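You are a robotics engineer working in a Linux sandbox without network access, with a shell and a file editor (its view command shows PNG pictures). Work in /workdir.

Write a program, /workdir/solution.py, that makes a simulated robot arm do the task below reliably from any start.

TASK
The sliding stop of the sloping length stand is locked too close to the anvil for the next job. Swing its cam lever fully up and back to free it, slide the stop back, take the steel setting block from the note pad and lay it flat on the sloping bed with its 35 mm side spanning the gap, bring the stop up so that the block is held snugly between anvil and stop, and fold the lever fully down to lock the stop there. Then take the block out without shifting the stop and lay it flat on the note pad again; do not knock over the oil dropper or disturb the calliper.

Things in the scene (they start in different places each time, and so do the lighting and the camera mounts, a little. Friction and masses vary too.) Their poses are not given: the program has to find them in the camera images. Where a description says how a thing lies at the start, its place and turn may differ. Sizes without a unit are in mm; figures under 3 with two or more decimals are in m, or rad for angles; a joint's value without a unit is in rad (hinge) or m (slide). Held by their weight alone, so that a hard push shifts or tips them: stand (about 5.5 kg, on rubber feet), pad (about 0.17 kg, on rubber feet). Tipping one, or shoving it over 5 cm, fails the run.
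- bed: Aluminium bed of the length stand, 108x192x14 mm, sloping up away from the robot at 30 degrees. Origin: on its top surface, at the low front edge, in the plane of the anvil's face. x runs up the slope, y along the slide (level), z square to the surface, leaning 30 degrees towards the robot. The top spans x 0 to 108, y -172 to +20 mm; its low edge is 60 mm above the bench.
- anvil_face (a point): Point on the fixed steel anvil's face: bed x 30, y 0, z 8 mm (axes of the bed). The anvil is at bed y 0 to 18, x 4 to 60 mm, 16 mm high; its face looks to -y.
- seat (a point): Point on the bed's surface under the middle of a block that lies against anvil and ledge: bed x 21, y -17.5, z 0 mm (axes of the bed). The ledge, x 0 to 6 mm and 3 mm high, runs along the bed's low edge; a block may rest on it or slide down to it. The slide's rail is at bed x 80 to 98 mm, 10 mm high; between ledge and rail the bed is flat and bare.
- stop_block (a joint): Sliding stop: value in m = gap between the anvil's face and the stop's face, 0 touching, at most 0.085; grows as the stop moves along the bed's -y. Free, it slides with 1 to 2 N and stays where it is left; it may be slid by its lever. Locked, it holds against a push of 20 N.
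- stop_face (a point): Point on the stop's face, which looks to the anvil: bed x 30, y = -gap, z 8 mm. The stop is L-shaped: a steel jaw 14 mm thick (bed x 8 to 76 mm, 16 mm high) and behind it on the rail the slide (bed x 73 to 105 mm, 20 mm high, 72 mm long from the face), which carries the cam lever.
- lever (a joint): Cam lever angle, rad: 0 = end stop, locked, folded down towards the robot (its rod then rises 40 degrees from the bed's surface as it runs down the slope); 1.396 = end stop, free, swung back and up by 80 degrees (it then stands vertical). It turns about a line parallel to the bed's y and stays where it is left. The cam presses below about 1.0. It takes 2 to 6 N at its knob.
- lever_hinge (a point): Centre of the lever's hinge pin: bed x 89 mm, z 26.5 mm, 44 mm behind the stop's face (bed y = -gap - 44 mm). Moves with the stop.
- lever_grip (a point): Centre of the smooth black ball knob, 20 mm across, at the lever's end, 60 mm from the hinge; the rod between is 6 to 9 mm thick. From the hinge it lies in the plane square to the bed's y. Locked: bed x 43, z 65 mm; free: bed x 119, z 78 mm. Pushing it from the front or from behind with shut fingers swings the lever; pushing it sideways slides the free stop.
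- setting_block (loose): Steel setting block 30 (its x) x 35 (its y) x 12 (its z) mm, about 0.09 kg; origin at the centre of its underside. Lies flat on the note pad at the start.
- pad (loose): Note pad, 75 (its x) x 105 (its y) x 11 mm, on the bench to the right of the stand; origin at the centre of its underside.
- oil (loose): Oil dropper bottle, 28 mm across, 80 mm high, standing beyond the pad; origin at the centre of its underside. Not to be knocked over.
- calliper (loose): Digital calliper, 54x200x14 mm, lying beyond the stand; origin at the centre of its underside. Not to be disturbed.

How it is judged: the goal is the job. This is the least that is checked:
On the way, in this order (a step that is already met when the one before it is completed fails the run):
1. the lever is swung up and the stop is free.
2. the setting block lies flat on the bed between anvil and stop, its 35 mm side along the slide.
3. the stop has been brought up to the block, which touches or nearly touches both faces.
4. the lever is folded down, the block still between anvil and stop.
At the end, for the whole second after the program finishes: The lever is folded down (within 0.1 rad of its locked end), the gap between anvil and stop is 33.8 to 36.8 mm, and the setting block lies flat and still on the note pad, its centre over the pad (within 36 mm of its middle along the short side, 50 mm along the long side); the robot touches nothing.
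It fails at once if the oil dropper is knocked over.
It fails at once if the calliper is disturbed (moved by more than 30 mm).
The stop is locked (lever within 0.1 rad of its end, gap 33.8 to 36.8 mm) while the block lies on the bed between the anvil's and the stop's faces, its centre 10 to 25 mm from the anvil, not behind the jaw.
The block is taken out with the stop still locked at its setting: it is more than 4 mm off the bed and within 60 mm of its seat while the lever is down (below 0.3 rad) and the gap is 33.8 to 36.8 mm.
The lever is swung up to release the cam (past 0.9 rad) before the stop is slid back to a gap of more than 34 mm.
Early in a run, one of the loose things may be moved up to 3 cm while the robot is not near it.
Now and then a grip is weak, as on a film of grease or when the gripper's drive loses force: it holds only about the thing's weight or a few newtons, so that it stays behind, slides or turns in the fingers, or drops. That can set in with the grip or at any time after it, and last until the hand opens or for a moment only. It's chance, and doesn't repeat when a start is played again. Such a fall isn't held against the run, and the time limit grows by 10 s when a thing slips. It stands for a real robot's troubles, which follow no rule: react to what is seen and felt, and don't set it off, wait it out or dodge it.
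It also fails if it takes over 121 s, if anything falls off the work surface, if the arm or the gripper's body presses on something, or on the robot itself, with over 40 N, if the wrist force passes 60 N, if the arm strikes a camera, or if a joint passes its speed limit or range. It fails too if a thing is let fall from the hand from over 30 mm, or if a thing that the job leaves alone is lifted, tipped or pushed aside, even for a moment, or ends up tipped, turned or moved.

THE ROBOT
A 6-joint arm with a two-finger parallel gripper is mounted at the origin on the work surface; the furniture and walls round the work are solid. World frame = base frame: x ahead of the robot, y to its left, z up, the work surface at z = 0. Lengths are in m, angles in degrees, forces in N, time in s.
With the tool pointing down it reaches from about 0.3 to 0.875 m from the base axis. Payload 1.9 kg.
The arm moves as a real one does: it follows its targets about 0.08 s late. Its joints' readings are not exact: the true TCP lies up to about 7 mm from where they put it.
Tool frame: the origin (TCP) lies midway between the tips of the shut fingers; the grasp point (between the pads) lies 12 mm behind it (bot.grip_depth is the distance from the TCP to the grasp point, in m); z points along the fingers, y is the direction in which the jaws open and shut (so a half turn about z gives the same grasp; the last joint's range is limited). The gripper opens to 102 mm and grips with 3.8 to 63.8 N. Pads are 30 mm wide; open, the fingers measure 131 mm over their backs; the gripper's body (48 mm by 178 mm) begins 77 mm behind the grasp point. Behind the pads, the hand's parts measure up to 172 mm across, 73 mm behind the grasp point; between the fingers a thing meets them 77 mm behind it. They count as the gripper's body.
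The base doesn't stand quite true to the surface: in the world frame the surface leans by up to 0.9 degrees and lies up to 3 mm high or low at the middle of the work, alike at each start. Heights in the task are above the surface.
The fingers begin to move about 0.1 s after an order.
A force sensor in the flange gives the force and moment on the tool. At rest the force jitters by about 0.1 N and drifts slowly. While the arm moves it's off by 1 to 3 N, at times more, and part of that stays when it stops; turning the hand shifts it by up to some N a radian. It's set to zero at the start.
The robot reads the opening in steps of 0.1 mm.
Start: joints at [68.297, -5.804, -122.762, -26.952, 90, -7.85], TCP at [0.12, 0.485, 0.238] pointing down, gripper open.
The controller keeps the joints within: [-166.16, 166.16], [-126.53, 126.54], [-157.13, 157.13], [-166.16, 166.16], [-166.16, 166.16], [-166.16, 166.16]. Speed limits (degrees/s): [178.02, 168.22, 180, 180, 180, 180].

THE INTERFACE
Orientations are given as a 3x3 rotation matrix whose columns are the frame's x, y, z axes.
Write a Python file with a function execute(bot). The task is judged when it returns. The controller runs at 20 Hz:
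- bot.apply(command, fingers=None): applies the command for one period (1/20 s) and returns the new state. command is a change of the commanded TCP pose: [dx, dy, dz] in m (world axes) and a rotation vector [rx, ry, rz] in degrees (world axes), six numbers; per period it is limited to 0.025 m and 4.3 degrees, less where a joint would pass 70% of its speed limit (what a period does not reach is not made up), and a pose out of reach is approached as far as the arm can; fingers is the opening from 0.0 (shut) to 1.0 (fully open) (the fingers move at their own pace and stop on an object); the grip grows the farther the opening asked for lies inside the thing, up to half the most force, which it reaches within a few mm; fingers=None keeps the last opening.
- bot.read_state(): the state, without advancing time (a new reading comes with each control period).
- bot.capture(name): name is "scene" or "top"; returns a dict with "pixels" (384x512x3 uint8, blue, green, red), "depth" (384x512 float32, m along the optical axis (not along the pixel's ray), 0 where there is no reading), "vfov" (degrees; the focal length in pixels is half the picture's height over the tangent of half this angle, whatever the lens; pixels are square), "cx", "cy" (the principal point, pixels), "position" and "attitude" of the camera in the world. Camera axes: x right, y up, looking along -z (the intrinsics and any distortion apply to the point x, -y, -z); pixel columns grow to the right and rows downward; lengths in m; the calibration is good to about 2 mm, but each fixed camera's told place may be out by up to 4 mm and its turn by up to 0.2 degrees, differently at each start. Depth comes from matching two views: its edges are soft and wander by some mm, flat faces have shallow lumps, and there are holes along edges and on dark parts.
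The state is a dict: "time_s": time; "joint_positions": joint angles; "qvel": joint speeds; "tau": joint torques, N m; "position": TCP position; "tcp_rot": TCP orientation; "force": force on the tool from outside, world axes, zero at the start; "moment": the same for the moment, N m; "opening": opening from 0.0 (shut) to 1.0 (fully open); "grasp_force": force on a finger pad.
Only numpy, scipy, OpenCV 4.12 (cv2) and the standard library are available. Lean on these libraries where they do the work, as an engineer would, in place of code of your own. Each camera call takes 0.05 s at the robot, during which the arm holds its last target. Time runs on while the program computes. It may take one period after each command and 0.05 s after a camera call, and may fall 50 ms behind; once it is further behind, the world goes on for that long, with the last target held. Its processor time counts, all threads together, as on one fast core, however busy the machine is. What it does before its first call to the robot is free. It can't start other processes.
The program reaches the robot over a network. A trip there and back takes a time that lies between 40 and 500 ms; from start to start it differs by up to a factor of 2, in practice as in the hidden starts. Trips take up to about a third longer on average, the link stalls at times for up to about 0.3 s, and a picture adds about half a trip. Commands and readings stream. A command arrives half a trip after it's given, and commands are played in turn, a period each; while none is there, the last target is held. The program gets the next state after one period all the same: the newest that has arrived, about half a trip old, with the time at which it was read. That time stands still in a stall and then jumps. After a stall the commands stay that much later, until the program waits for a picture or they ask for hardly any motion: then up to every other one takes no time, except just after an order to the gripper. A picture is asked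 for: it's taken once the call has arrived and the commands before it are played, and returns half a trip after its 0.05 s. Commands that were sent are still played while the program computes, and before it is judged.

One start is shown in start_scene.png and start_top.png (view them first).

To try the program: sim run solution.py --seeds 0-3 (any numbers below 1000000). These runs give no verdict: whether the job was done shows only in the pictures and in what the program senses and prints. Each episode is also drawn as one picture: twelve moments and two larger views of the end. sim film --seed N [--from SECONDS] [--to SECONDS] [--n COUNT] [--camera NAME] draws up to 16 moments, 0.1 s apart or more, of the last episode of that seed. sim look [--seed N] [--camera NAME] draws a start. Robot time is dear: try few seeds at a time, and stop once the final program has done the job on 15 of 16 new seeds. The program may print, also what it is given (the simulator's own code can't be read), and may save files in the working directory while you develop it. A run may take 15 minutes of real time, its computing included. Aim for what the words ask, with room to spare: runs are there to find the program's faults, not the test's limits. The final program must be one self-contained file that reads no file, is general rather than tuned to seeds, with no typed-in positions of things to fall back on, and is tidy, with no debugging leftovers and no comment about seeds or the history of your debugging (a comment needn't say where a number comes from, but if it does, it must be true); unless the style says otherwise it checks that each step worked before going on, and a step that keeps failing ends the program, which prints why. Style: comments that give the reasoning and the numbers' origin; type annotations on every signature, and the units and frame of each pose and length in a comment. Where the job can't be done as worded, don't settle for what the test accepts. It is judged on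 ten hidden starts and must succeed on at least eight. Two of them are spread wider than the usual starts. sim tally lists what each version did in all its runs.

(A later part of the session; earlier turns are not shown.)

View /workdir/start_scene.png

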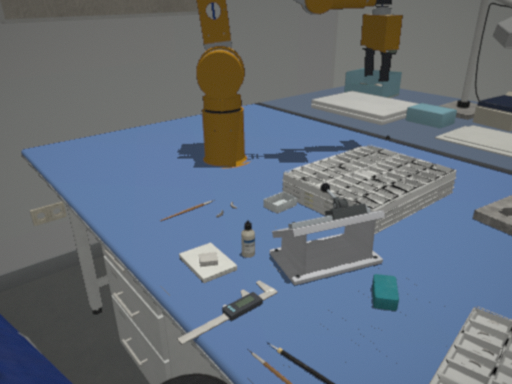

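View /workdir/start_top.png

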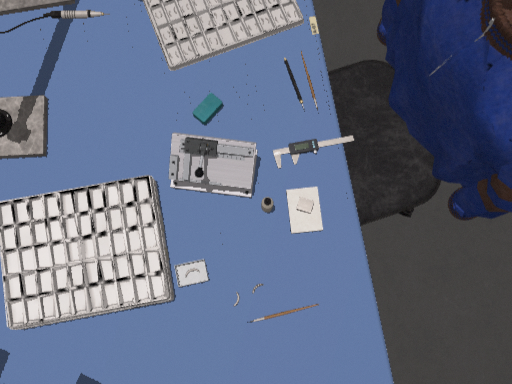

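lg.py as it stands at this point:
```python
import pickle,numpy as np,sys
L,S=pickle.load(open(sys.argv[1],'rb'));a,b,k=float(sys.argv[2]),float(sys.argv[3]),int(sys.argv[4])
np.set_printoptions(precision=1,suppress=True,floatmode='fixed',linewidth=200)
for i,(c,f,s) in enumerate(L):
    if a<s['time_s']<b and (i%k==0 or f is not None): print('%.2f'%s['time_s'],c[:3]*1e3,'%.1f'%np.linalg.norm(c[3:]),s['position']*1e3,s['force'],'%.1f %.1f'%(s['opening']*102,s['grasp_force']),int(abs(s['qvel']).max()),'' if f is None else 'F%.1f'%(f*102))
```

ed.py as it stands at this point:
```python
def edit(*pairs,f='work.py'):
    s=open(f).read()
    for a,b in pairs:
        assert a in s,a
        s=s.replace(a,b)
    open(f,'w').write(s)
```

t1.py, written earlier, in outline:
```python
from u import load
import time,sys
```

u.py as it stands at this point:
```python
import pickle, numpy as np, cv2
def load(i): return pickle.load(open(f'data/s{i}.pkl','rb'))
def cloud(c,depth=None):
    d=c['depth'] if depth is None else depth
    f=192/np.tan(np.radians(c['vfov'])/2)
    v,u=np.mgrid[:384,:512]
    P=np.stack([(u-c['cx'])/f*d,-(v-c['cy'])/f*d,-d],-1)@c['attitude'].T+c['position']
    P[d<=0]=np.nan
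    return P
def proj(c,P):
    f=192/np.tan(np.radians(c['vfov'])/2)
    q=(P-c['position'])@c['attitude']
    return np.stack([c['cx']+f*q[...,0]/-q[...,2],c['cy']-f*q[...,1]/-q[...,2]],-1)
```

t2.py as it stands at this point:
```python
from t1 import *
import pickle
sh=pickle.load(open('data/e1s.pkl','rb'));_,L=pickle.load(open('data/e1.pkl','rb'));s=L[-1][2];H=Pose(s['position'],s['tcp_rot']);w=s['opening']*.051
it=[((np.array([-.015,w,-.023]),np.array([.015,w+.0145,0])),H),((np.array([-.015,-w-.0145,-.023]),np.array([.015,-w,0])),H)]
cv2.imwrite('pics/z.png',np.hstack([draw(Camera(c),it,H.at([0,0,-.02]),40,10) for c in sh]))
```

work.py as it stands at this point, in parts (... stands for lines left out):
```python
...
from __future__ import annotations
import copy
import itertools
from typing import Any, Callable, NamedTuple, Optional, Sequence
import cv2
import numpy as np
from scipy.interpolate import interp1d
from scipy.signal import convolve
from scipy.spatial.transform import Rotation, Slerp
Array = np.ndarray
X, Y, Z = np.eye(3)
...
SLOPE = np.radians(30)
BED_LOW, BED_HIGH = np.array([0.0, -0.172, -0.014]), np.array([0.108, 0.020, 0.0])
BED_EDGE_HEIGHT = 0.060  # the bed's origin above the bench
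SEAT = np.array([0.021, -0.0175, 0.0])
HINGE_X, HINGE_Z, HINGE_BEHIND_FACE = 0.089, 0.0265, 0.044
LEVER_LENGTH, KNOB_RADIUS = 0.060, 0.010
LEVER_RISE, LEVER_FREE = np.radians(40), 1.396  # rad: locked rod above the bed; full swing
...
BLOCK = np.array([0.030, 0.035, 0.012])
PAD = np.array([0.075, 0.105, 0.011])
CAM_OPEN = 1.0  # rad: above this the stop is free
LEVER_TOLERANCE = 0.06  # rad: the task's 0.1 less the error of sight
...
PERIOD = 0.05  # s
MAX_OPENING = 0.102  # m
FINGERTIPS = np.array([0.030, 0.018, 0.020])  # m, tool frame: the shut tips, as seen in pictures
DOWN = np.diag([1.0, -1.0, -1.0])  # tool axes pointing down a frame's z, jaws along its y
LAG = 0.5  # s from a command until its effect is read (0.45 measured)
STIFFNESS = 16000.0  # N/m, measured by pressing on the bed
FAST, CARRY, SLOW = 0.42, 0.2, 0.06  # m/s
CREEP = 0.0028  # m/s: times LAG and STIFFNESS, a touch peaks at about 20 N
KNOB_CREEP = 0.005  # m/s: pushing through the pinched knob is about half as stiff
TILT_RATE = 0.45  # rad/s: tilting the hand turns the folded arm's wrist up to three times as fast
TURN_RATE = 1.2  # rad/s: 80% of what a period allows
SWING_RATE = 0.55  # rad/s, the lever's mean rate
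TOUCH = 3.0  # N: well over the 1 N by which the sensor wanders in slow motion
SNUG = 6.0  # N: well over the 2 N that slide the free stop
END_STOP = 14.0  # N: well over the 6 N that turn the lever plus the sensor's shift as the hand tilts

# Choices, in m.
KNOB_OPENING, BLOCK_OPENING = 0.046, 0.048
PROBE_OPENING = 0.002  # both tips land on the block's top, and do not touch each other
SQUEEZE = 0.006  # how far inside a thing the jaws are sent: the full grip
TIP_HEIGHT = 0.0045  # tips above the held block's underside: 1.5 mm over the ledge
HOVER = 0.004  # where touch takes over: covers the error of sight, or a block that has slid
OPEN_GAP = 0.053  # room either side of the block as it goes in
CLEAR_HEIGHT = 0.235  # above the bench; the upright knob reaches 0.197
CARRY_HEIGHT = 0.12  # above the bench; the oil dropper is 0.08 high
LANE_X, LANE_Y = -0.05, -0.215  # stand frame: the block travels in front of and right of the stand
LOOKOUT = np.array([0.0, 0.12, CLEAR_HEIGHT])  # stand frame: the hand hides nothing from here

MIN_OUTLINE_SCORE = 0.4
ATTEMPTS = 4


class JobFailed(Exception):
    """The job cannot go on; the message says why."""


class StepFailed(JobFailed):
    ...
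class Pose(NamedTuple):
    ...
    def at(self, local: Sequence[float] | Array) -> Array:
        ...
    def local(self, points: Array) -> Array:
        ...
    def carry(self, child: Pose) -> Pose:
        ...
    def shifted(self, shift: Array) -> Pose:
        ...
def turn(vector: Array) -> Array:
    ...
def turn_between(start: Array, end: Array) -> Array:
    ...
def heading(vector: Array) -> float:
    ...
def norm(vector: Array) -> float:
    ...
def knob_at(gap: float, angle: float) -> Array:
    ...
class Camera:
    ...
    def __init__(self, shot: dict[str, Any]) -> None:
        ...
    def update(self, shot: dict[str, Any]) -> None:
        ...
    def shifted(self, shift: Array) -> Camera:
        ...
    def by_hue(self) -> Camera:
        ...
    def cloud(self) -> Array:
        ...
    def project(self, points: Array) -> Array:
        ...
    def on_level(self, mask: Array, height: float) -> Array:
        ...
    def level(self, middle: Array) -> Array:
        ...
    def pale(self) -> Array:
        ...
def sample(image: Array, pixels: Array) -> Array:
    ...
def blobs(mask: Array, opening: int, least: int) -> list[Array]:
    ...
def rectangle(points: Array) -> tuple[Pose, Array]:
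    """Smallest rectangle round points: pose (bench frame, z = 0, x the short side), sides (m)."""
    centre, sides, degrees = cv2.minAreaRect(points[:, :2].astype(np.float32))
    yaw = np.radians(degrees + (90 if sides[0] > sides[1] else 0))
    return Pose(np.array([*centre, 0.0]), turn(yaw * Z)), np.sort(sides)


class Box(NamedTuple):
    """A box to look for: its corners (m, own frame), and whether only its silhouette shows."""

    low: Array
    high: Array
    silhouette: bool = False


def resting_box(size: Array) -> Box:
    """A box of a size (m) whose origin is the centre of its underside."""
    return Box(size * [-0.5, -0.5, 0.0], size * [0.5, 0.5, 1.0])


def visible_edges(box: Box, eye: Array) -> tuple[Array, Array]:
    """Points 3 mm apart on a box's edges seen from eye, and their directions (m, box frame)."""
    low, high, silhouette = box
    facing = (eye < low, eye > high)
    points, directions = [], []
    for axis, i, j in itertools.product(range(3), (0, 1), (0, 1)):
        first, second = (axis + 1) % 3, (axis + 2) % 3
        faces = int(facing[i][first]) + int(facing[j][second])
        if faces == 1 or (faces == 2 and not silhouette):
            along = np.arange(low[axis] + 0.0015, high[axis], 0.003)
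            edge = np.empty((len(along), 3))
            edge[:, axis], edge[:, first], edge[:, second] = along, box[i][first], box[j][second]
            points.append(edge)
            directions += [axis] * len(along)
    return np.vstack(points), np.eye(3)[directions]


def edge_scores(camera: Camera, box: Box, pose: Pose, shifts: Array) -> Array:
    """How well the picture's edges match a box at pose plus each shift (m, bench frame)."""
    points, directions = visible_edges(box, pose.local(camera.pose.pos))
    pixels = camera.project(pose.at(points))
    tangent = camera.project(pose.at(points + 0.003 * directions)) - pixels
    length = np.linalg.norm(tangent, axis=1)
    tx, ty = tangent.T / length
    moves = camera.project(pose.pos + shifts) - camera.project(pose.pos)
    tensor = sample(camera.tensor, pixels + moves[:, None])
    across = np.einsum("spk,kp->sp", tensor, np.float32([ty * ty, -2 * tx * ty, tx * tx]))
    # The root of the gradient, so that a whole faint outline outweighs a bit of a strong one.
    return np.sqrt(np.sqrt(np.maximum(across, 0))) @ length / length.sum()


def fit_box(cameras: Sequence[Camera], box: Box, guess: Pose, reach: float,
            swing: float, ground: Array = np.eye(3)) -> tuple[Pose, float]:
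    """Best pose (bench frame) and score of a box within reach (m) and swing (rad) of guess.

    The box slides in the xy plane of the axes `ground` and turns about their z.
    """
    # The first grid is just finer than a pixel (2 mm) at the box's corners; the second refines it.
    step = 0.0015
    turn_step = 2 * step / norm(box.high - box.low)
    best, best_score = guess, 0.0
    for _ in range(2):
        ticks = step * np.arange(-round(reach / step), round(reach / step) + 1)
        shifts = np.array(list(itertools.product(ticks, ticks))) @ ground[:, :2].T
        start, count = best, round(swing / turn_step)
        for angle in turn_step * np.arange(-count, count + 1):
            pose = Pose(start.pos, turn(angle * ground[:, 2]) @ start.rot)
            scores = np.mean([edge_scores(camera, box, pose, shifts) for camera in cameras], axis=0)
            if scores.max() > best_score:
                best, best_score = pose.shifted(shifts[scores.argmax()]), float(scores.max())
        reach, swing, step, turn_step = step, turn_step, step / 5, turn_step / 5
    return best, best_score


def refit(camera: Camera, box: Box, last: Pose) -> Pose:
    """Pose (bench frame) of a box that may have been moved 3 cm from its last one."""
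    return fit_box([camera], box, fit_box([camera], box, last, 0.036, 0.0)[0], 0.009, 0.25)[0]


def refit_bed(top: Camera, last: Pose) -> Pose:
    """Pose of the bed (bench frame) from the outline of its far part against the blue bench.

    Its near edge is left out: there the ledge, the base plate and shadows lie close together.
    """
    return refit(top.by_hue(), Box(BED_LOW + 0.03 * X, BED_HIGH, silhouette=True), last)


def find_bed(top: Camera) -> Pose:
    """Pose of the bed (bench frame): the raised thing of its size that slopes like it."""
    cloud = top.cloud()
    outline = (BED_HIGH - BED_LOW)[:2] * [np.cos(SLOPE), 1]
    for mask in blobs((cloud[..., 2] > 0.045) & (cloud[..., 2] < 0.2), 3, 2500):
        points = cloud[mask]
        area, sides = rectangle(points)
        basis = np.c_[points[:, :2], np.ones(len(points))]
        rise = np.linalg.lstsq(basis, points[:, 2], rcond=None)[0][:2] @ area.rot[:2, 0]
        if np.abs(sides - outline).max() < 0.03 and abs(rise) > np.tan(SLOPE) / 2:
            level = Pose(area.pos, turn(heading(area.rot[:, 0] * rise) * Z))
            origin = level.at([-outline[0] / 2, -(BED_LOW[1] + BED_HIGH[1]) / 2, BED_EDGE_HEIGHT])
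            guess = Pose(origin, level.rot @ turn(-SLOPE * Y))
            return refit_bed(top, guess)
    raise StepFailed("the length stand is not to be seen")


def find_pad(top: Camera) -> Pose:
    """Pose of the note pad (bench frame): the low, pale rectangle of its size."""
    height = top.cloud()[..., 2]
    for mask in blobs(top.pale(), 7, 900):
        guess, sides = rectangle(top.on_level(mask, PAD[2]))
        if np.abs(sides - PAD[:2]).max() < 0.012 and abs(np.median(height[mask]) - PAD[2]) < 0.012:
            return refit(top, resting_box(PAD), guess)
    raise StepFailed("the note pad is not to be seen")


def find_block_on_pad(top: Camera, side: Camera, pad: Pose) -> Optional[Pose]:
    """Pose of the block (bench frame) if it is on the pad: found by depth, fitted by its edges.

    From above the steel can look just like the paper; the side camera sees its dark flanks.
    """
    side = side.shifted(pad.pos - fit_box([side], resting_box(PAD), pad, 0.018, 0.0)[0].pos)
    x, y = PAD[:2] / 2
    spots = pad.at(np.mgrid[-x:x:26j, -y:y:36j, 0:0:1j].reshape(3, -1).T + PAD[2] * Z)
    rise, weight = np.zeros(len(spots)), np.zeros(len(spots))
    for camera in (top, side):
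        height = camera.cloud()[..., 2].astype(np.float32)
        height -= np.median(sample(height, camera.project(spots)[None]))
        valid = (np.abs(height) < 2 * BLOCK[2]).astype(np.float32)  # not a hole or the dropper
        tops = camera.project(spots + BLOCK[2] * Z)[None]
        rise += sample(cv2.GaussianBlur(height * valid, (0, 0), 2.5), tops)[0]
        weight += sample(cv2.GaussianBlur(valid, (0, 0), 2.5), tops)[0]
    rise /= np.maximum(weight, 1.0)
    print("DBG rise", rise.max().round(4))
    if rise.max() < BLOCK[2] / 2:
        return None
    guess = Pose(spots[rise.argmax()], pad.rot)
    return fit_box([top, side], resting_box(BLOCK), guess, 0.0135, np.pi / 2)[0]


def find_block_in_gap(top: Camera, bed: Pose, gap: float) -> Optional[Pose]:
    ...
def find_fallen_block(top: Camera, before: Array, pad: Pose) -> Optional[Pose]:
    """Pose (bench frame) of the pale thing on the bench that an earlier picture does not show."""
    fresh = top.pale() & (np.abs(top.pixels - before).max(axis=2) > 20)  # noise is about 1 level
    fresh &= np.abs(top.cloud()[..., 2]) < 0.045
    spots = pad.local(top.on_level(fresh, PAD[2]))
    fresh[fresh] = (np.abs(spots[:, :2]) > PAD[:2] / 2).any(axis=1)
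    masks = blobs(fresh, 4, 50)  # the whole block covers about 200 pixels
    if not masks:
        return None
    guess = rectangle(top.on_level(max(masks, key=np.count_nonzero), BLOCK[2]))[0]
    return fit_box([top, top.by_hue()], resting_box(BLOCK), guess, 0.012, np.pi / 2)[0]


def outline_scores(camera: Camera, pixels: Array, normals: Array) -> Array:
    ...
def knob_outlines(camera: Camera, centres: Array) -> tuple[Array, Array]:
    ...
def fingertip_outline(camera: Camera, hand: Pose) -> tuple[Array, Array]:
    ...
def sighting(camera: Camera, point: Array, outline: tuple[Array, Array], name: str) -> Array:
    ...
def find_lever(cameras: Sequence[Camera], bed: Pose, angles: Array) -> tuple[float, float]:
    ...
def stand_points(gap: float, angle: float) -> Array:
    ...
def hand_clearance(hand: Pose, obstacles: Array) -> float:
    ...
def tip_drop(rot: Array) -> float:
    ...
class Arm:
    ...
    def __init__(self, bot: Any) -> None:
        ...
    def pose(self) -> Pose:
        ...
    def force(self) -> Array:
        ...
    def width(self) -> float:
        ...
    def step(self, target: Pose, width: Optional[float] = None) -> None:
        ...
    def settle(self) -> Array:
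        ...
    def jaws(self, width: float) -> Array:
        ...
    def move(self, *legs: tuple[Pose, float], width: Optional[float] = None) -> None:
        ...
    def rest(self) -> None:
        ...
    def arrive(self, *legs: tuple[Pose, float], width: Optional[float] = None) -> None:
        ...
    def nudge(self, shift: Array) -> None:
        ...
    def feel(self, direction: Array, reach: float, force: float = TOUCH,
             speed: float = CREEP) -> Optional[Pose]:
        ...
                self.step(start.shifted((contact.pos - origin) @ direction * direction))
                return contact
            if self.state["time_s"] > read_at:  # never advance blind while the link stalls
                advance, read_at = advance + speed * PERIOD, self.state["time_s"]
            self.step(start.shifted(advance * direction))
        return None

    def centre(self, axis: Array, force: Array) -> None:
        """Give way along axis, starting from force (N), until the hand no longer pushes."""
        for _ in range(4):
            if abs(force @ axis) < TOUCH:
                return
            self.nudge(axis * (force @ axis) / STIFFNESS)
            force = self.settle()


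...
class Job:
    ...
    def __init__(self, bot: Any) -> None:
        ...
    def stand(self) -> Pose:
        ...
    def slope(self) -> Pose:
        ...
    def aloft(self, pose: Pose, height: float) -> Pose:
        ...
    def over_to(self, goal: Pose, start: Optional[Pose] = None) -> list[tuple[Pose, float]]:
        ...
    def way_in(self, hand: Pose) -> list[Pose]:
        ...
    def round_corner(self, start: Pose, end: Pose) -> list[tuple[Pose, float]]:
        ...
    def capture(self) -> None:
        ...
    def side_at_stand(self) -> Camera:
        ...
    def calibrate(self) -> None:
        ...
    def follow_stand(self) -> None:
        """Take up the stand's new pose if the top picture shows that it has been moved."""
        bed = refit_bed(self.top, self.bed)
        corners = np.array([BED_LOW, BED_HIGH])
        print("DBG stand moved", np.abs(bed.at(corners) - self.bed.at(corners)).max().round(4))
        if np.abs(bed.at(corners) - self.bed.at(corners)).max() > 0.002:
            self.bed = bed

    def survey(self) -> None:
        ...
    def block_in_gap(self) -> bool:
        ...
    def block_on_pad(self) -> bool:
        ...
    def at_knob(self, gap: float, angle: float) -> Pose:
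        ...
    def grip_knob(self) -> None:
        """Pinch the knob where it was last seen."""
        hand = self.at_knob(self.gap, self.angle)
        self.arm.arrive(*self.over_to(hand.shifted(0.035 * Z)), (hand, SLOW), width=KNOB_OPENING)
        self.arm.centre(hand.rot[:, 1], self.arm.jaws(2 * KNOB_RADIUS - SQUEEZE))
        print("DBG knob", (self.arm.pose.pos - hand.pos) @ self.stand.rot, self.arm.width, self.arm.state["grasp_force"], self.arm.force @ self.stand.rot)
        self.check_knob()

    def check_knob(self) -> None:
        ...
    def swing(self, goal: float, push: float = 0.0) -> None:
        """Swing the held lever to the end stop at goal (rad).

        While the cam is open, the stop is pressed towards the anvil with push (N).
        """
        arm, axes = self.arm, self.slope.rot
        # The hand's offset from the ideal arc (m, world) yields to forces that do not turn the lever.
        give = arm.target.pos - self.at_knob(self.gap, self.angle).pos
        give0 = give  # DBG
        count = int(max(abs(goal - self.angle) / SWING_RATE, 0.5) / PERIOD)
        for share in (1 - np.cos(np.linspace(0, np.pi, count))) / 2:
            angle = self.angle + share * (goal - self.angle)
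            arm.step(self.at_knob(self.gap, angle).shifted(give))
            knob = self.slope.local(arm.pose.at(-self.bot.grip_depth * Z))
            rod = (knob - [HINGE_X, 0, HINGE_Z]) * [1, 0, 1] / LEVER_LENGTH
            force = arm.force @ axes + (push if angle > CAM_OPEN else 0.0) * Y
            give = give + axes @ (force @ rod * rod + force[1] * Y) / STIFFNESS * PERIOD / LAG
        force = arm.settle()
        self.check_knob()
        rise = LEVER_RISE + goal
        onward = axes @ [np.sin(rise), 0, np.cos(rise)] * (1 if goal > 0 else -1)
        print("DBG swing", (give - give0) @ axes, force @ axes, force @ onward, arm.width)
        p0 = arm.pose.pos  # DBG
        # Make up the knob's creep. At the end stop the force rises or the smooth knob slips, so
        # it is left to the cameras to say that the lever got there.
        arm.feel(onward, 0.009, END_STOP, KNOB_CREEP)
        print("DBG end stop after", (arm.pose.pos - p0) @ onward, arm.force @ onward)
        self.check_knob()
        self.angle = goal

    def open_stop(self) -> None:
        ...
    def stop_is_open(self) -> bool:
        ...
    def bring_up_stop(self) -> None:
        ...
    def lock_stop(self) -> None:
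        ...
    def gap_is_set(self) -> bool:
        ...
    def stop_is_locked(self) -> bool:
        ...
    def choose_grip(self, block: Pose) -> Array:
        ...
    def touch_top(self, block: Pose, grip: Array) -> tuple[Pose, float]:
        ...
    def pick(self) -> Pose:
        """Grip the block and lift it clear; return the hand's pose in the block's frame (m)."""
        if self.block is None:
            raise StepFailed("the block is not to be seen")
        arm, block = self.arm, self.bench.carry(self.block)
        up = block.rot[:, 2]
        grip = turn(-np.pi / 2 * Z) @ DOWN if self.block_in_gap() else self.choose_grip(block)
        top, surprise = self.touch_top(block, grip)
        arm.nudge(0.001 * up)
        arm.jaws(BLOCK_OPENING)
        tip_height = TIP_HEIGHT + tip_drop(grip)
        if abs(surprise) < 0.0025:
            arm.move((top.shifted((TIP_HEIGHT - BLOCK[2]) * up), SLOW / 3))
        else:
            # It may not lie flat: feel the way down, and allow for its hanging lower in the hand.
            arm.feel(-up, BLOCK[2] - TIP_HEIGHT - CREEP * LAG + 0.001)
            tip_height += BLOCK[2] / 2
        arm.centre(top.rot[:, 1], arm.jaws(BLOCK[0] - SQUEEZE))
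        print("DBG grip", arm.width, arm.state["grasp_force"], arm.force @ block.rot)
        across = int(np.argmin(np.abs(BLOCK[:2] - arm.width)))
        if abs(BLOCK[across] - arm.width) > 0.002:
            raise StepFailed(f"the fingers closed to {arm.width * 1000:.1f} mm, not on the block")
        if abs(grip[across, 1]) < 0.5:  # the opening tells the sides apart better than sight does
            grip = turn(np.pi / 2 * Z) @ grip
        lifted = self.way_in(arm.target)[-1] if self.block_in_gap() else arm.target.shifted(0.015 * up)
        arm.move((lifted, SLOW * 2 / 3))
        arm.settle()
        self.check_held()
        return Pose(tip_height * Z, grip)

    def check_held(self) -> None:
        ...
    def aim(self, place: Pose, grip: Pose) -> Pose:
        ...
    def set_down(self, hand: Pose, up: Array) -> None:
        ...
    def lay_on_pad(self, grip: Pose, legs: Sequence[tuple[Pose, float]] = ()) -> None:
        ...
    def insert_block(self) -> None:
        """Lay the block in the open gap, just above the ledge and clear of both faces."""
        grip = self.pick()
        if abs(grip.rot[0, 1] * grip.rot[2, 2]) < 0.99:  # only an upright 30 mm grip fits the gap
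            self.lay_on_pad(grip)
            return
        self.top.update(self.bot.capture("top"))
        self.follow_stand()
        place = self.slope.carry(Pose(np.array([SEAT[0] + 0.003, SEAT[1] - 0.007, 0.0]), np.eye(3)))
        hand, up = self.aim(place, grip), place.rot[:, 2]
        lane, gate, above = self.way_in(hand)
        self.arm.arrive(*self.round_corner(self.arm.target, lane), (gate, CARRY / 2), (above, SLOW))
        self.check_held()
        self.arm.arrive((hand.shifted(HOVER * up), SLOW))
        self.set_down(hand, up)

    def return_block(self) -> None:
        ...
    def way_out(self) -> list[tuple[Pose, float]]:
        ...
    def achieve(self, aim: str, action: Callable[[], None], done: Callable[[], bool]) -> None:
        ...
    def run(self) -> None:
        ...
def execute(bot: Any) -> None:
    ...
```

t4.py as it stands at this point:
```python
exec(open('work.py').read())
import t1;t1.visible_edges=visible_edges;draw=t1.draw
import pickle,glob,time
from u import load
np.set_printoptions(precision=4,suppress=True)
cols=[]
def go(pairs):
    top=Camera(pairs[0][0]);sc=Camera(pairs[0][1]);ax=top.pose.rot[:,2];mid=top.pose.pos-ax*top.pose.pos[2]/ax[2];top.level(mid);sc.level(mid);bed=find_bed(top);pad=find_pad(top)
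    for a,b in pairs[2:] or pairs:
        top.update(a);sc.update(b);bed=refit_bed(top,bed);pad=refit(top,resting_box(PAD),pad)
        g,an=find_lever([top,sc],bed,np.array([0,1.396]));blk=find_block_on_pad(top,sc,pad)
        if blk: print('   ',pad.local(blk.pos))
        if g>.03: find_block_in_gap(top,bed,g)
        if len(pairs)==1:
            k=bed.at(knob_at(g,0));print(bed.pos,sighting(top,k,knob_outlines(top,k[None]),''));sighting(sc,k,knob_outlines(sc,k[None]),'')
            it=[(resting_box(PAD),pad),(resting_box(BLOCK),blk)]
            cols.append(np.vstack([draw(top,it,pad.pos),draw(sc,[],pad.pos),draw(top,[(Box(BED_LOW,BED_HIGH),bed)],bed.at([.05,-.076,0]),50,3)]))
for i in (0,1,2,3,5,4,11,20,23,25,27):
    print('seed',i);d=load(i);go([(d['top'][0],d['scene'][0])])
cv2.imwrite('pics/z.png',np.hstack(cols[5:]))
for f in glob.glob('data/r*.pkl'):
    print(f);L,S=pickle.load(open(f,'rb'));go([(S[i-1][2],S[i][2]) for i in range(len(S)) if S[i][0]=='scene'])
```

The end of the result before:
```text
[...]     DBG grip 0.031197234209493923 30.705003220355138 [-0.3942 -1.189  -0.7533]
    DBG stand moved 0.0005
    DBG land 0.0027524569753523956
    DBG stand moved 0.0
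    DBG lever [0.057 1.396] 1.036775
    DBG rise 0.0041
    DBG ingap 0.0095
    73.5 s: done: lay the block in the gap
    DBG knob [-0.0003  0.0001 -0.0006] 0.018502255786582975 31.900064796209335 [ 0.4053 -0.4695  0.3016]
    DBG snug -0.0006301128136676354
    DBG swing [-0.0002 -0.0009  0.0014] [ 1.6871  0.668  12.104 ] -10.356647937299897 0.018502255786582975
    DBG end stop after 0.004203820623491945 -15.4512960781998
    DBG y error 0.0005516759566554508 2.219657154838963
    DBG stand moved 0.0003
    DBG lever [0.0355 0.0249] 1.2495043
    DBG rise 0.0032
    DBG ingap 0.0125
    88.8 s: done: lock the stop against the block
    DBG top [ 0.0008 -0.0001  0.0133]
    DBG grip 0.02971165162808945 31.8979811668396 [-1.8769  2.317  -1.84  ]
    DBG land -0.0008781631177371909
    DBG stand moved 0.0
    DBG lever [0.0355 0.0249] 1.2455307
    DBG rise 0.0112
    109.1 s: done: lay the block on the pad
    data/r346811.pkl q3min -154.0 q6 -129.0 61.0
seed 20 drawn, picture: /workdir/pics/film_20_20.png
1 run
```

```bash
cd /workdir; cat > sh.py <<'E'
import pickle,cv2,numpy as np,sys
I=[]
for a in sys.argv[1:]:
    f,k=a.split(':');L,S=pickle.load(open(f'data/r{f}.pkl','rb'));T=[s for s in S if s[0]=='top'];n,i,c=T[int(k)]
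    im=cv2.resize(c['pixels'][120:310,150:390],None,fx=2.5,fy=2.5,interpolation=cv2.INTER_CUBIC);cv2.putText(im,a+' %.1f'%L[i-1][2]['time_s'],(5,20),0,.6,(0,255,255),2);I.append(im)
while len(I)%3:I.append(0*I[0])
cv2.imwrite('pics/z.png',np.vstack([np.hstack(I[i:i+3]) for i in range(0,len(I),3)]))
E
python3 sh.py 325820:2 341267:2 346811:3 346811:5 346811:6 346811:7; python3 lg.py data/r346811.pkl 59.5 73 5
```

View /workdir/pics/z.png

```text
59.71 [-0.0 -0.0 -0.1] 0.0 [ 435.9 -335.1   22.7] [-0.6  0.3  0.6] 2.0 0.0 0 
59.95 [-0.0 -0.0 -0.1] 0.0 [ 436.0 -335.2   22.1] [-2.6  3.3  5.9] 2.0 2.5 0 
60.23 [0.0 0.0 0.2] 0.0 [ 436.2 -335.5   22.0] [-5.6  6.1 12.6] 2.0 6.2 0 
60.33 [0.0 0.0 0.0] 0.0 [ 436.3 -335.5   22.1] [-4.7  4.9  8.2] 2.0 4.0 0 F48.0
60.47 [0.0 0.0 0.0] 0.0 [ 436.1 -335.4   22.2] [-0.3 -0.1  0.2] 2.0 0.0 1 
60.70 [0.0 0.0 0.0] 0.0 [ 436.0 -335.3   22.7] [-0.2 -0.0 -0.0] 25.1 0.0 0 
60.98 [0.0 0.0 0.0] 0.0 [ 436.0 -335.3   22.8] [-0.2  0.0 -0.1] 47.9 0.0 0 
61.23 [-0.0 -0.0 -0.7] 0.0 [ 436.0 -335.3   22.9] [-0.2 -0.1 -0.0] 47.9 0.0 0 
61.47 [-0.0 -0.0 -1.0] 0.0 [ 435.9 -335.2   22.6] [-0.4  0.1  0.2] 47.9 0.0 1 
61.73 [-0.0 -0.0 -0.0] 0.0 [ 435.3 -334.6   16.8] [-0.3  0.1  0.2] 47.9 0.0 3 
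61.77 [0.0 0.0 0.0] 0.0 [ 435.3 -334.7   15.8] [-0.2  0.1  0.4] 47.9 0.0 3 F24.0
61.98 [0.0 0.0 0.0] 0.0 [ 435.4 -335.0   13.7] [-0.3  0.3  0.1] 47.9 0.0 0 
62.20 [0.0 0.0 0.0] 0.0 [ 435.6 -335.1   13.9] [ 0.0  0.8 -0.8] 31.2 30.7 0 
62.47 [0.0 0.0 0.7] 0.0 [ 435.6 -335.1   14.0] [-0.5  0.8 -0.6] 31.2 30.7 0 
62.72 [0.0 0.0 2.0] 0.0 [ 435.7 -335.3   14.3] [-0.4  0.4 -1.1] 31.2 30.7 0 
62.95 [0.0 0.0 0.1] 0.0 [ 436.4 -335.9   21.6] [-0.5  0.7 -1.4] 31.2 30.7 8 
63.21 [0.0 0.0 0.0] 0.0 [ 436.4 -335.9   30.4] [ 0.5  0.9 -0.9] 31.2 30.7 1 
63.47 [0.0 0.0 0.0] 0.0 [ 435.8 -335.3   29.5] [-0.4  0.2 -0.5] 31.2 30.7 0 
64.07 [0.0 0.0 2.6] 0.0 [ 435.9 -335.1   29.3] [-0.2  0.1 -0.5] 31.2 30.7 0 
64.30 [0.1 0.1 9.5] 0.0 [ 435.1 -334.2   31.0] [-0.2 -0.1 -2.0] 31.2 30.7 7 
64.54 [-3.8  1.6  5.8] 0.1 [ 435.0 -333.6   60.1] [-1.2  0.7 -1.3] 31.2 30.7 31 
64.79 [-4.7  7.0  0.1] 0.5 [ 432.8 -332.1  108.0] [-0.2  0.7 -0.0] 31.2 30.7 27 
65.07 [-0.9  9.9 -0.1] 0.6 [ 413.5 -321.2  113.9] [-0.2 -1.2 -0.4] 31.2 30.7 26 
65.28 [-0.9 10.0 -0.1] 0.6 [ 394.1 -293.7  117.4] [-1.6 -0.3 -0.3] 31.2 30.7 24 
65.56 [-0.7  9.6 -0.1] 0.6 [ 388.0 -237.4  116.4] [-0.0 -1.2  0.1] 31.2 30.7 19 
65.78 [ 3.2  3.4 -0.1] 0.7 [ 384.0 -192.7  116.1] [-1.7 -0.8 -0.1] 31.2 30.7 20 
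66.06 [ 5.0  0.5 -0.1] 1.0 [ 382.7 -142.9  116.7] [-1.9 -0.2 -0.7] 31.2 30.7 16 
66.32 [ 3.3  0.3 -0.6] 1.1 [ 400.9 -127.3  117.3] [-1.9  0.6 -0.7] 31.2 30.7 36 
66.53 [ 0.3  0.0 -1.4] 1.3 [ 420.8 -125.3  115.0] [-1.8  0.6 -2.3] 31.2 30.7 40 
66.82 [ 0.2  0.0 -1.5] 1.3 [ 439.8 -123.2  112.7] [-1.3 -1.0 -1.1] 31.2 30.7 60 
67.03 [ 0.1  0.0 -0.7] 0.6 [ 441.3 -123.3  106.6] [-2.6 -0.0 -0.9] 31.2 30.7 71 
67.31 [ 0.0  0.0 -0.0] 0.0 [ 441.4 -123.3   97.1] [-2.6 -0.5 -1.3] 31.2 30.7 58 
67.53 [0.0 0.0 0.0] 0.0 [ 440.3 -122.8   91.3] [-2.0 -0.4 -2.7] 31.2 30.7 12 
67.81 [0.0 0.0 0.0] 0.0 [ 442.5 -123.8   96.3] [-2.0 -0.6 -1.6] 31.2 30.7 0 
68.06 [ 0.3 -0.0 -2.0] 0.0 [ 442.6 -123.9   96.4] [-2.4 -0.5 -1.5] 31.2 30.7 0 
68.32 [ 0.4 -0.0 -2.5] 0.0 [ 443.3 -124.3   94.9] [-2.5 -0.3 -0.8] 31.2 30.7 12 
68.57 [0.0 0.0 0.0] 0.0 [ 444.9 -124.6   80.2] [-1.7 -0.3 -1.0] 29.7 31.6 16 
68.82 [0.0 0.0 0.0] 0.0 [ 445.0 -124.2   75.3] [-3.0 -0.5 -1.9] 29.7 31.6 1 
69.07 [ 0.1  0.0 -0.1] 0.0 [ 445.6 -124.1   76.5] [-2.5  0.2 -2.1] 29.7 31.6 0 
69.31 [ 0.1  0.0 -0.1] 0.0 [ 445.5 -124.1   76.3] [-2.5  0.1 -1.6] 29.7 31.6 0 
69.57 [ 0.1  0.0 -0.1] 0.0 [ 445.7 -124.0   75.4] [-3.3 -0.5  0.9] 29.7 31.6 0 
69.72 [0.0 0.0 0.0] 0.0 [ 445.9 -124.0   75.2] [-5.9 -0.3  3.7] 29.7 31.6 0 F41.7
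69.81 [0.0 0.0 0.0] 0.0 [ 446.0 -124.1   75.0] [-7.7 -0.3  5.3] 29.7 31.7 0 
70.07 [0.0 0.0 0.0] 0.0 [ 446.0 -124.0   74.7] [-1.7 -0.7 -1.3] 39.2 0.0 0 
70.29 [0.0 0.0 0.0] 0.0 [ 446.0 -124.0   74.7] [-2.0 -0.4 -1.5] 41.7 0.0 0 
70.57 [-0.2 -0.0  1.2] 0.0 [ 446.1 -124.0   74.9] [-2.4 -0.7 -1.1] 41.7 0.0 0 
70.82 [-0.5 -0.0  2.7] 0.2 [ 445.4 -123.5   76.1] [-2.3 -0.3 -1.7] 41.7 0.0 7 
71.07 [-0.2 -0.0  1.7] 1.1 [ 443.5 -123.3   87.2] [-2.4 -0.5 -1.7] 41.7 0.0 23 
71.31 [-0.2 -0.0  1.5] 1.3 [ 440.9 -124.6   97.1] [-1.2  0.3 -0.9] 41.7 0.0 63 
71.56 [-0.1  0.1  6.8] 0.9 [ 440.4 -124.2  107.0] [-1.2 -0.1 -0.8] 41.7 0.0 71 
71.82 [ 0.1  1.3 15.7] 0.7 [ 438.6 -123.3  118.5] [-1.9 -0.5 -1.0] 41.7 0.0 81 
72.07 [-0.2  5.2  1.8] 3.1 [ 439.5 -122.0  184.3] [-1.0 -0.8 -0.7] 41.7 0.0 85 
72.31 [-0.6  5.6 -0.0] 3.4 [ 440.6 -107.8  234.3] [-1.0 -0.3  0.4] 41.7 0.0 75 
72.57 [-0.9  5.5 -0.0] 3.4 [437.1 -77.6 230.6] [ 1.0  0.3 -1.8] 41.7 0.0 85 
72.81 [-1.2  5.3 -0.0] 3.4 [433.7 -50.9 230.5] [ 2.2 -0.3  0.7] 41.7 0.0 84
```

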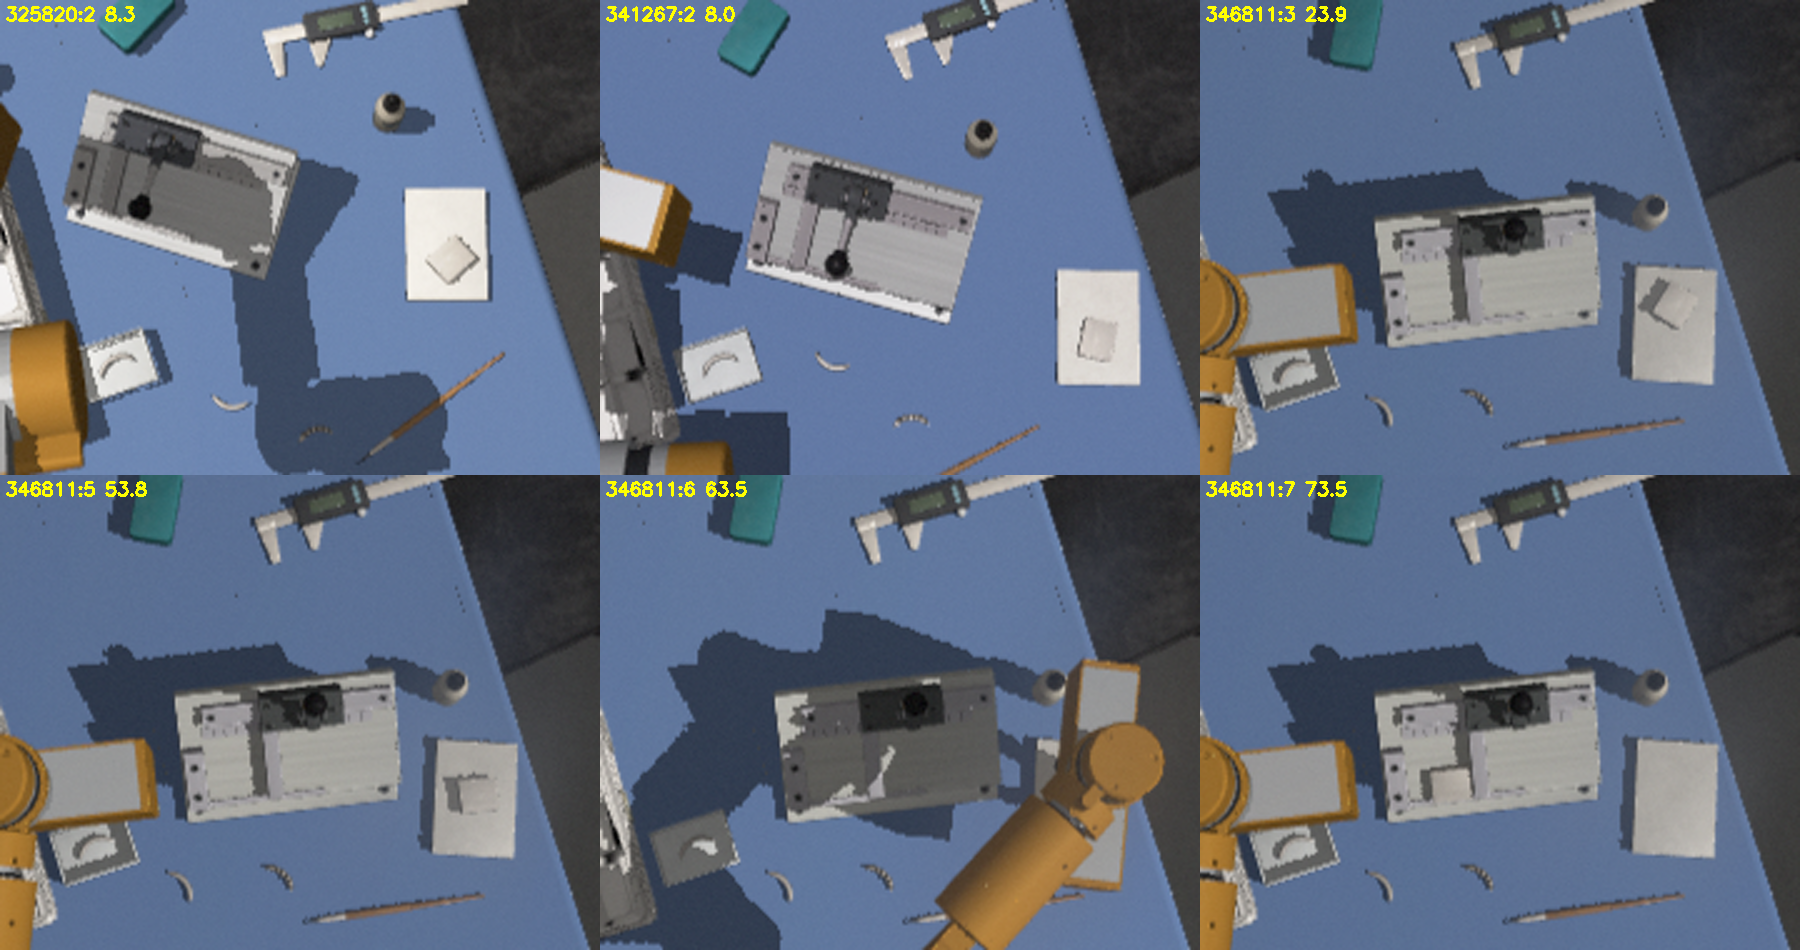

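```bash
cd /workdir; python3 - <<'E'
from ed import edit
edit(
('''    """A box to look for: its corners (m, own frame), and whether only its silhouette shows."""

    low: Array
    high: Array
    silhouette: bool = False
''','''    """A box to look for, by its corners (m, own frame)."""

    low: Array
    high: Array
    far_outline: bool = False  # match only its silhouette, less the edge at its low x
    plain_top: bool = False  # no edges should cross its top face
'''),
('''def resting_box(size: Array) -> Box:
    """A box of a size (m) whose origin is the centre of its underside."""
    return Box(size * [-0.5, -0.5, 0.0], size * [0.5, 0.5, 1.0])
''','''# At the bed's near edge the ledge, the base plate and shadows lie too close together to be told apart.
BED_BOX = Box(BED_LOW + 0.01 * X, BED_HIGH, far_outline=True)
PAD_BOX = Box(PAD * [-0.5, -0.5, 0.0], PAD * [0.5, 0.5, 1.0])
BLOCK_BOX = Box(BLOCK * [-0.5, -0.5, 0.0], BLOCK * [0.5, 0.5, 1.0], plain_top=True)
'''),
("resting_box(PAD)","PAD_BOX"),("resting_box(BLOCK)","BLOCK_BOX"),
("low, high, silhouette = box\n","low, high = box.low, box.high\n"),
("        if faces == 1 or (faces == 2 and not silhouette):\n","        near = (first, i) == (0, 0) or (second, j) == (0, 0)\n        if (faces == 1 and not near) if box.far_outline else faces > 0:\n"),
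('''def refit_bed(top: Camera, last: Pose) -> Pose:
    """Pose of the bed (bench frame) from the outline of its far part against the blue bench.

    Its near edge is left out: there the ledge, the base plate and shadows lie close together.
    """
    return refit(top.by_hue(), Box(BED_LOW + 0.03 * X, BED_HIGH, silhouette=True), last)


''',''),
("refit_bed(top, guess)","refit(top.by_hue(), BED_BOX, guess)"),
("refit_bed(self.top, self.bed)","refit(self.top.by_hue(), BED_BOX, self.bed)"),
('''    return np.sqrt(np.sqrt(np.maximum(across, 0))) @ length / length.sum()
''','''    scores = np.sqrt(np.sqrt(np.maximum(across, 0))) @ length / length.sum()
    if box.plain_top:  # keeps the fit off the box's shadow, which has the same outline
        x, y = box.high[:2] - 0.005
        face = np.mgrid[-x:x:7j, -y:y:8j, 0:0:1j].reshape(3, -1).T + box.high[2] * Z
        tensor = sample(camera.tensor, camera.project(pose.at(face)) + moves[:, None])
        scores -= PLAIN_WEIGHT * (tensor[..., 0] + tensor[..., 2]).mean(axis=1) ** 0.25
    return scores
'''),
("MIN_OUTLINE_SCORE = 0.4\n","PLAIN_WEIGHT = 0.4  # of edges across a plain face, against those round it\nMIN_OUTLINE_SCORE = 0.4  # about half of what the knob and the fingertips score at the least\n"),
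("best, best_score = guess, 0.0","best, best_score = guess, -np.inf"),
('''    def centre(self''','''    def grip(self, size: float) -> None:
        """Close on a thing of a size (m) and centre on it; take a new hold if the grip is weak."""
        force = self.jaws(size - SQUEEZE)
        if self.width > size - SQUEEZE / 2 and self.state["grasp_force"] < FIRM_GRIP:
            print(f"The grip is only {self.state['grasp_force']:.0f} N: taking a new hold")
            self.jaws(self.width + 0.006)
            force = self.jaws(size - SQUEEZE)
        self.centre(self.target.rot[:, 1], force)

    def centre(self'''),
("self.arm.centre(hand.rot[:, 1], self.arm.jaws(2 * KNOB_RADIUS - SQUEEZE))","self.arm.grip(2 * KNOB_RADIUS)"),
("arm.centre(top.rot[:, 1], arm.jaws(BLOCK[0] - SQUEEZE))","arm.grip(BLOCK[0])"),
("SNUG = 6.0","FIRM_GRIP = 16.0  # N: half of the 32 N that a full grip gives\nSNUG = 6.0"),
("arm.feel(onward, 0.009,","arm.feel(onward, 0.006 if goal > 0 else 0.009,"),
('''            self.lay_on_pad(grip)
            return
''','''            self.lay_on_pad(grip)
            raise StepFailed("the block first had to be laid on the pad for a better grip")
'''),
)
E
cat > t5.py <<'E'
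exec(open('work.py').read())
import t1;t1.visible_edges=visible_edges;draw=t1.draw
import pickle,glob,builtins
from u import load
np.set_printoptions(precision=1,suppress=True)
print=lambda *a:0
cols=[]
def go(name,pairs):
    global PLAIN_WEIGHT
    top=Camera(pairs[0][0]);sc=Camera(pairs[0][1]);ax=top.pose.rot[:,2];mid=top.pose.pos-ax*top.pose.pos[2]/ax[2];top.level(mid);sc.level(mid);bed=find_bed(top);pad=find_pad(top);last=None
    for a,b in pairs[2:] or pairs:
        top.update(a);sc.update(b);bed=refit(top.by_hue(),BED_BOX,bed);pad=refit(top,PAD_BOX,pad)
        g,an=find_lever([top,sc],bed,np.linspace(0,1.396,57));o=[]
        for PLAIN_WEIGHT in (0,.2,.7,.4):
            blk=find_block_on_pad(top,sc,pad)
            if blk:o.append(np.r_[pad.local(blk.pos)[:2]*1e3,np.degrees(heading(blk.rot[:,0]))%180])
        if blk and (last is None or norm(last-blk.pos)>.002):
            builtins.print(name,round(g*1e3,1),round(an,2),*o);last=blk.pos
            it=[(BLOCK_BOX,blk)];cols.append(draw(top,it,pad.pos))
for i in (0,1,2,3,5,4,11,20,23,25,27):
    d=load(i);go(i,[(d['top'][0],d['scene'][0])])
for f in glob.glob('data/r*.pkl'):
    L,S=pickle.load(open(f,'rb'));go(f,[(S[i-1][2],S[i][2]) for i in range(len(S)) if S[i][0]=='scene'])
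while len(cols)%6:cols.append(0*cols[0])
cv2.imwrite('pics/z.png',np.vstack([np.hstack(cols[i:i+6]) for i in range(0,len(cols),6)]))
E
python3 t5.py
```

View /workdir/pics/z.png

```text
0 18.5 0.05 [ 2.8 -2.5  0.4] [ 3.1 -2.5  1.1] [ 3.  -2.8  0.4] [ 3.  -2.8  0.4]
1 19.5 0.02 [ -1.8  14.1 147.7] [ -2.5  14.3 148.5] [ -2.8  14.6 147. ] [ -2.5  14.6 148.5]
2 13.5 0.02 [-3.3 14.7 40.9] [-2.7 15.  40.9] [-2.2 15.9 41.7] [-2.2 15.9 42.4]
3 21.0 0.0 [ 4.1 12.8 76.1] [ 3.8 12.8 76.8] [ 2.9 12.8 76.8] [ 3.5 12.8 76.8]
5 11.0 0.02 [10.7 20.2 82.9] [10.7 20.2 82.9] [10.7 19.9 82.9] [10.7 20.2 82.9]
4 23.5 0.02 [  4.2 -14.  113.9] [  4.5 -14.3 113.9] [  4.8 -14.6 115.4] [  4.5 -14.3 113.9]
11 24.0 0.0 [ 6.8 10.1 73.5] [ 6.5 10.1 73.5] [ 6.2 10.4 72.1] [ 6.2 10.4 72.1]
20 21.0 0.0 [  3.  -15.2  54.5] [  1.8 -15.9  56.7] [  1.3 -16.5  56.7] [  1.5 -16.2  55.9]
23 20.0 0.02 [ 6.7 22.1 68.3] [ 6.7 22.1 68.3] [ 6.9 21.2 67.6] [ 6.7 22.1 68.3]
25 11.5 0.0 [ -5.2  -5.7 154.6] [ -5.5  -5.5 153.2] [ -5.5  -5.5 153.9] [ -5.5  -5.5 153.2]
27 13.5 0.05 [-0.7 -8.1 17.3] [-0.5 -8.7 15.9] [-0.5 -9.  15.9] [-0.5 -8.7 15.9]
data/r341267.pkl 21.5 0.02 [ 4.3 13.  76.8] [ 3.7 13.  76.8] [ 2.9 12.6 77.6] [ 3.7 13.  76.1]
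data/r341101.pkl 19.5 0.02 [ -1.8  14.  147.7] [ -2.5  14.5 148.5] [ -3.1  14.5 147.7] [ -2.5  14.5 148.5]
data/r341101.pkl 36.0 0.0 [ -0.5  -0.5 170.1] [ -0.8  -0.8 170.8] [ -3.4  -3.3 169.4] [ -3.   -3.6 170.1]
data/r346811.pkl 21.0 0.0 [  3.  -15.2  54.5] [  1.8 -15.9  56.7] [  1.3 -16.5  56.7] [  1.5 -16.2  55.9]
data/r346811.pkl 51.5 1.4 [ -1.3 -20.7  54.5] [ -1.6 -21.   55.2] [ -1.9 -21.   54.5] [ -1.9 -21.6  55.2]
data/r346811.pkl 51.5 1.4 [ 10.9  -2.3 171.9] [-1.5 -2.1  4.4] [-1.5 -1.2  4.4] [-1.5 -1.8  4.4]
data/r338873.pkl 18.5 0.02 [ 2.6 -2.8  0.4] [ 2.9 -2.9  0.4] [ 2.8 -3.2  0.4] [ 2.9 -2.9  0.4]
data/r338873.pkl 35.0 0.05 [ -1.4  -1.  176. ] [ -1.1  -0.8 176. ] [ -0.4  -0.3 177.5] [ -0.7  -0.5 176. ]
data/r325820.pkl 13.5 0.05 [-3.6 14.6 41.7] [-2.7 15.2 40.9] [-2.1 15.8 41.7] [-2.1 16.1 41.7]
```

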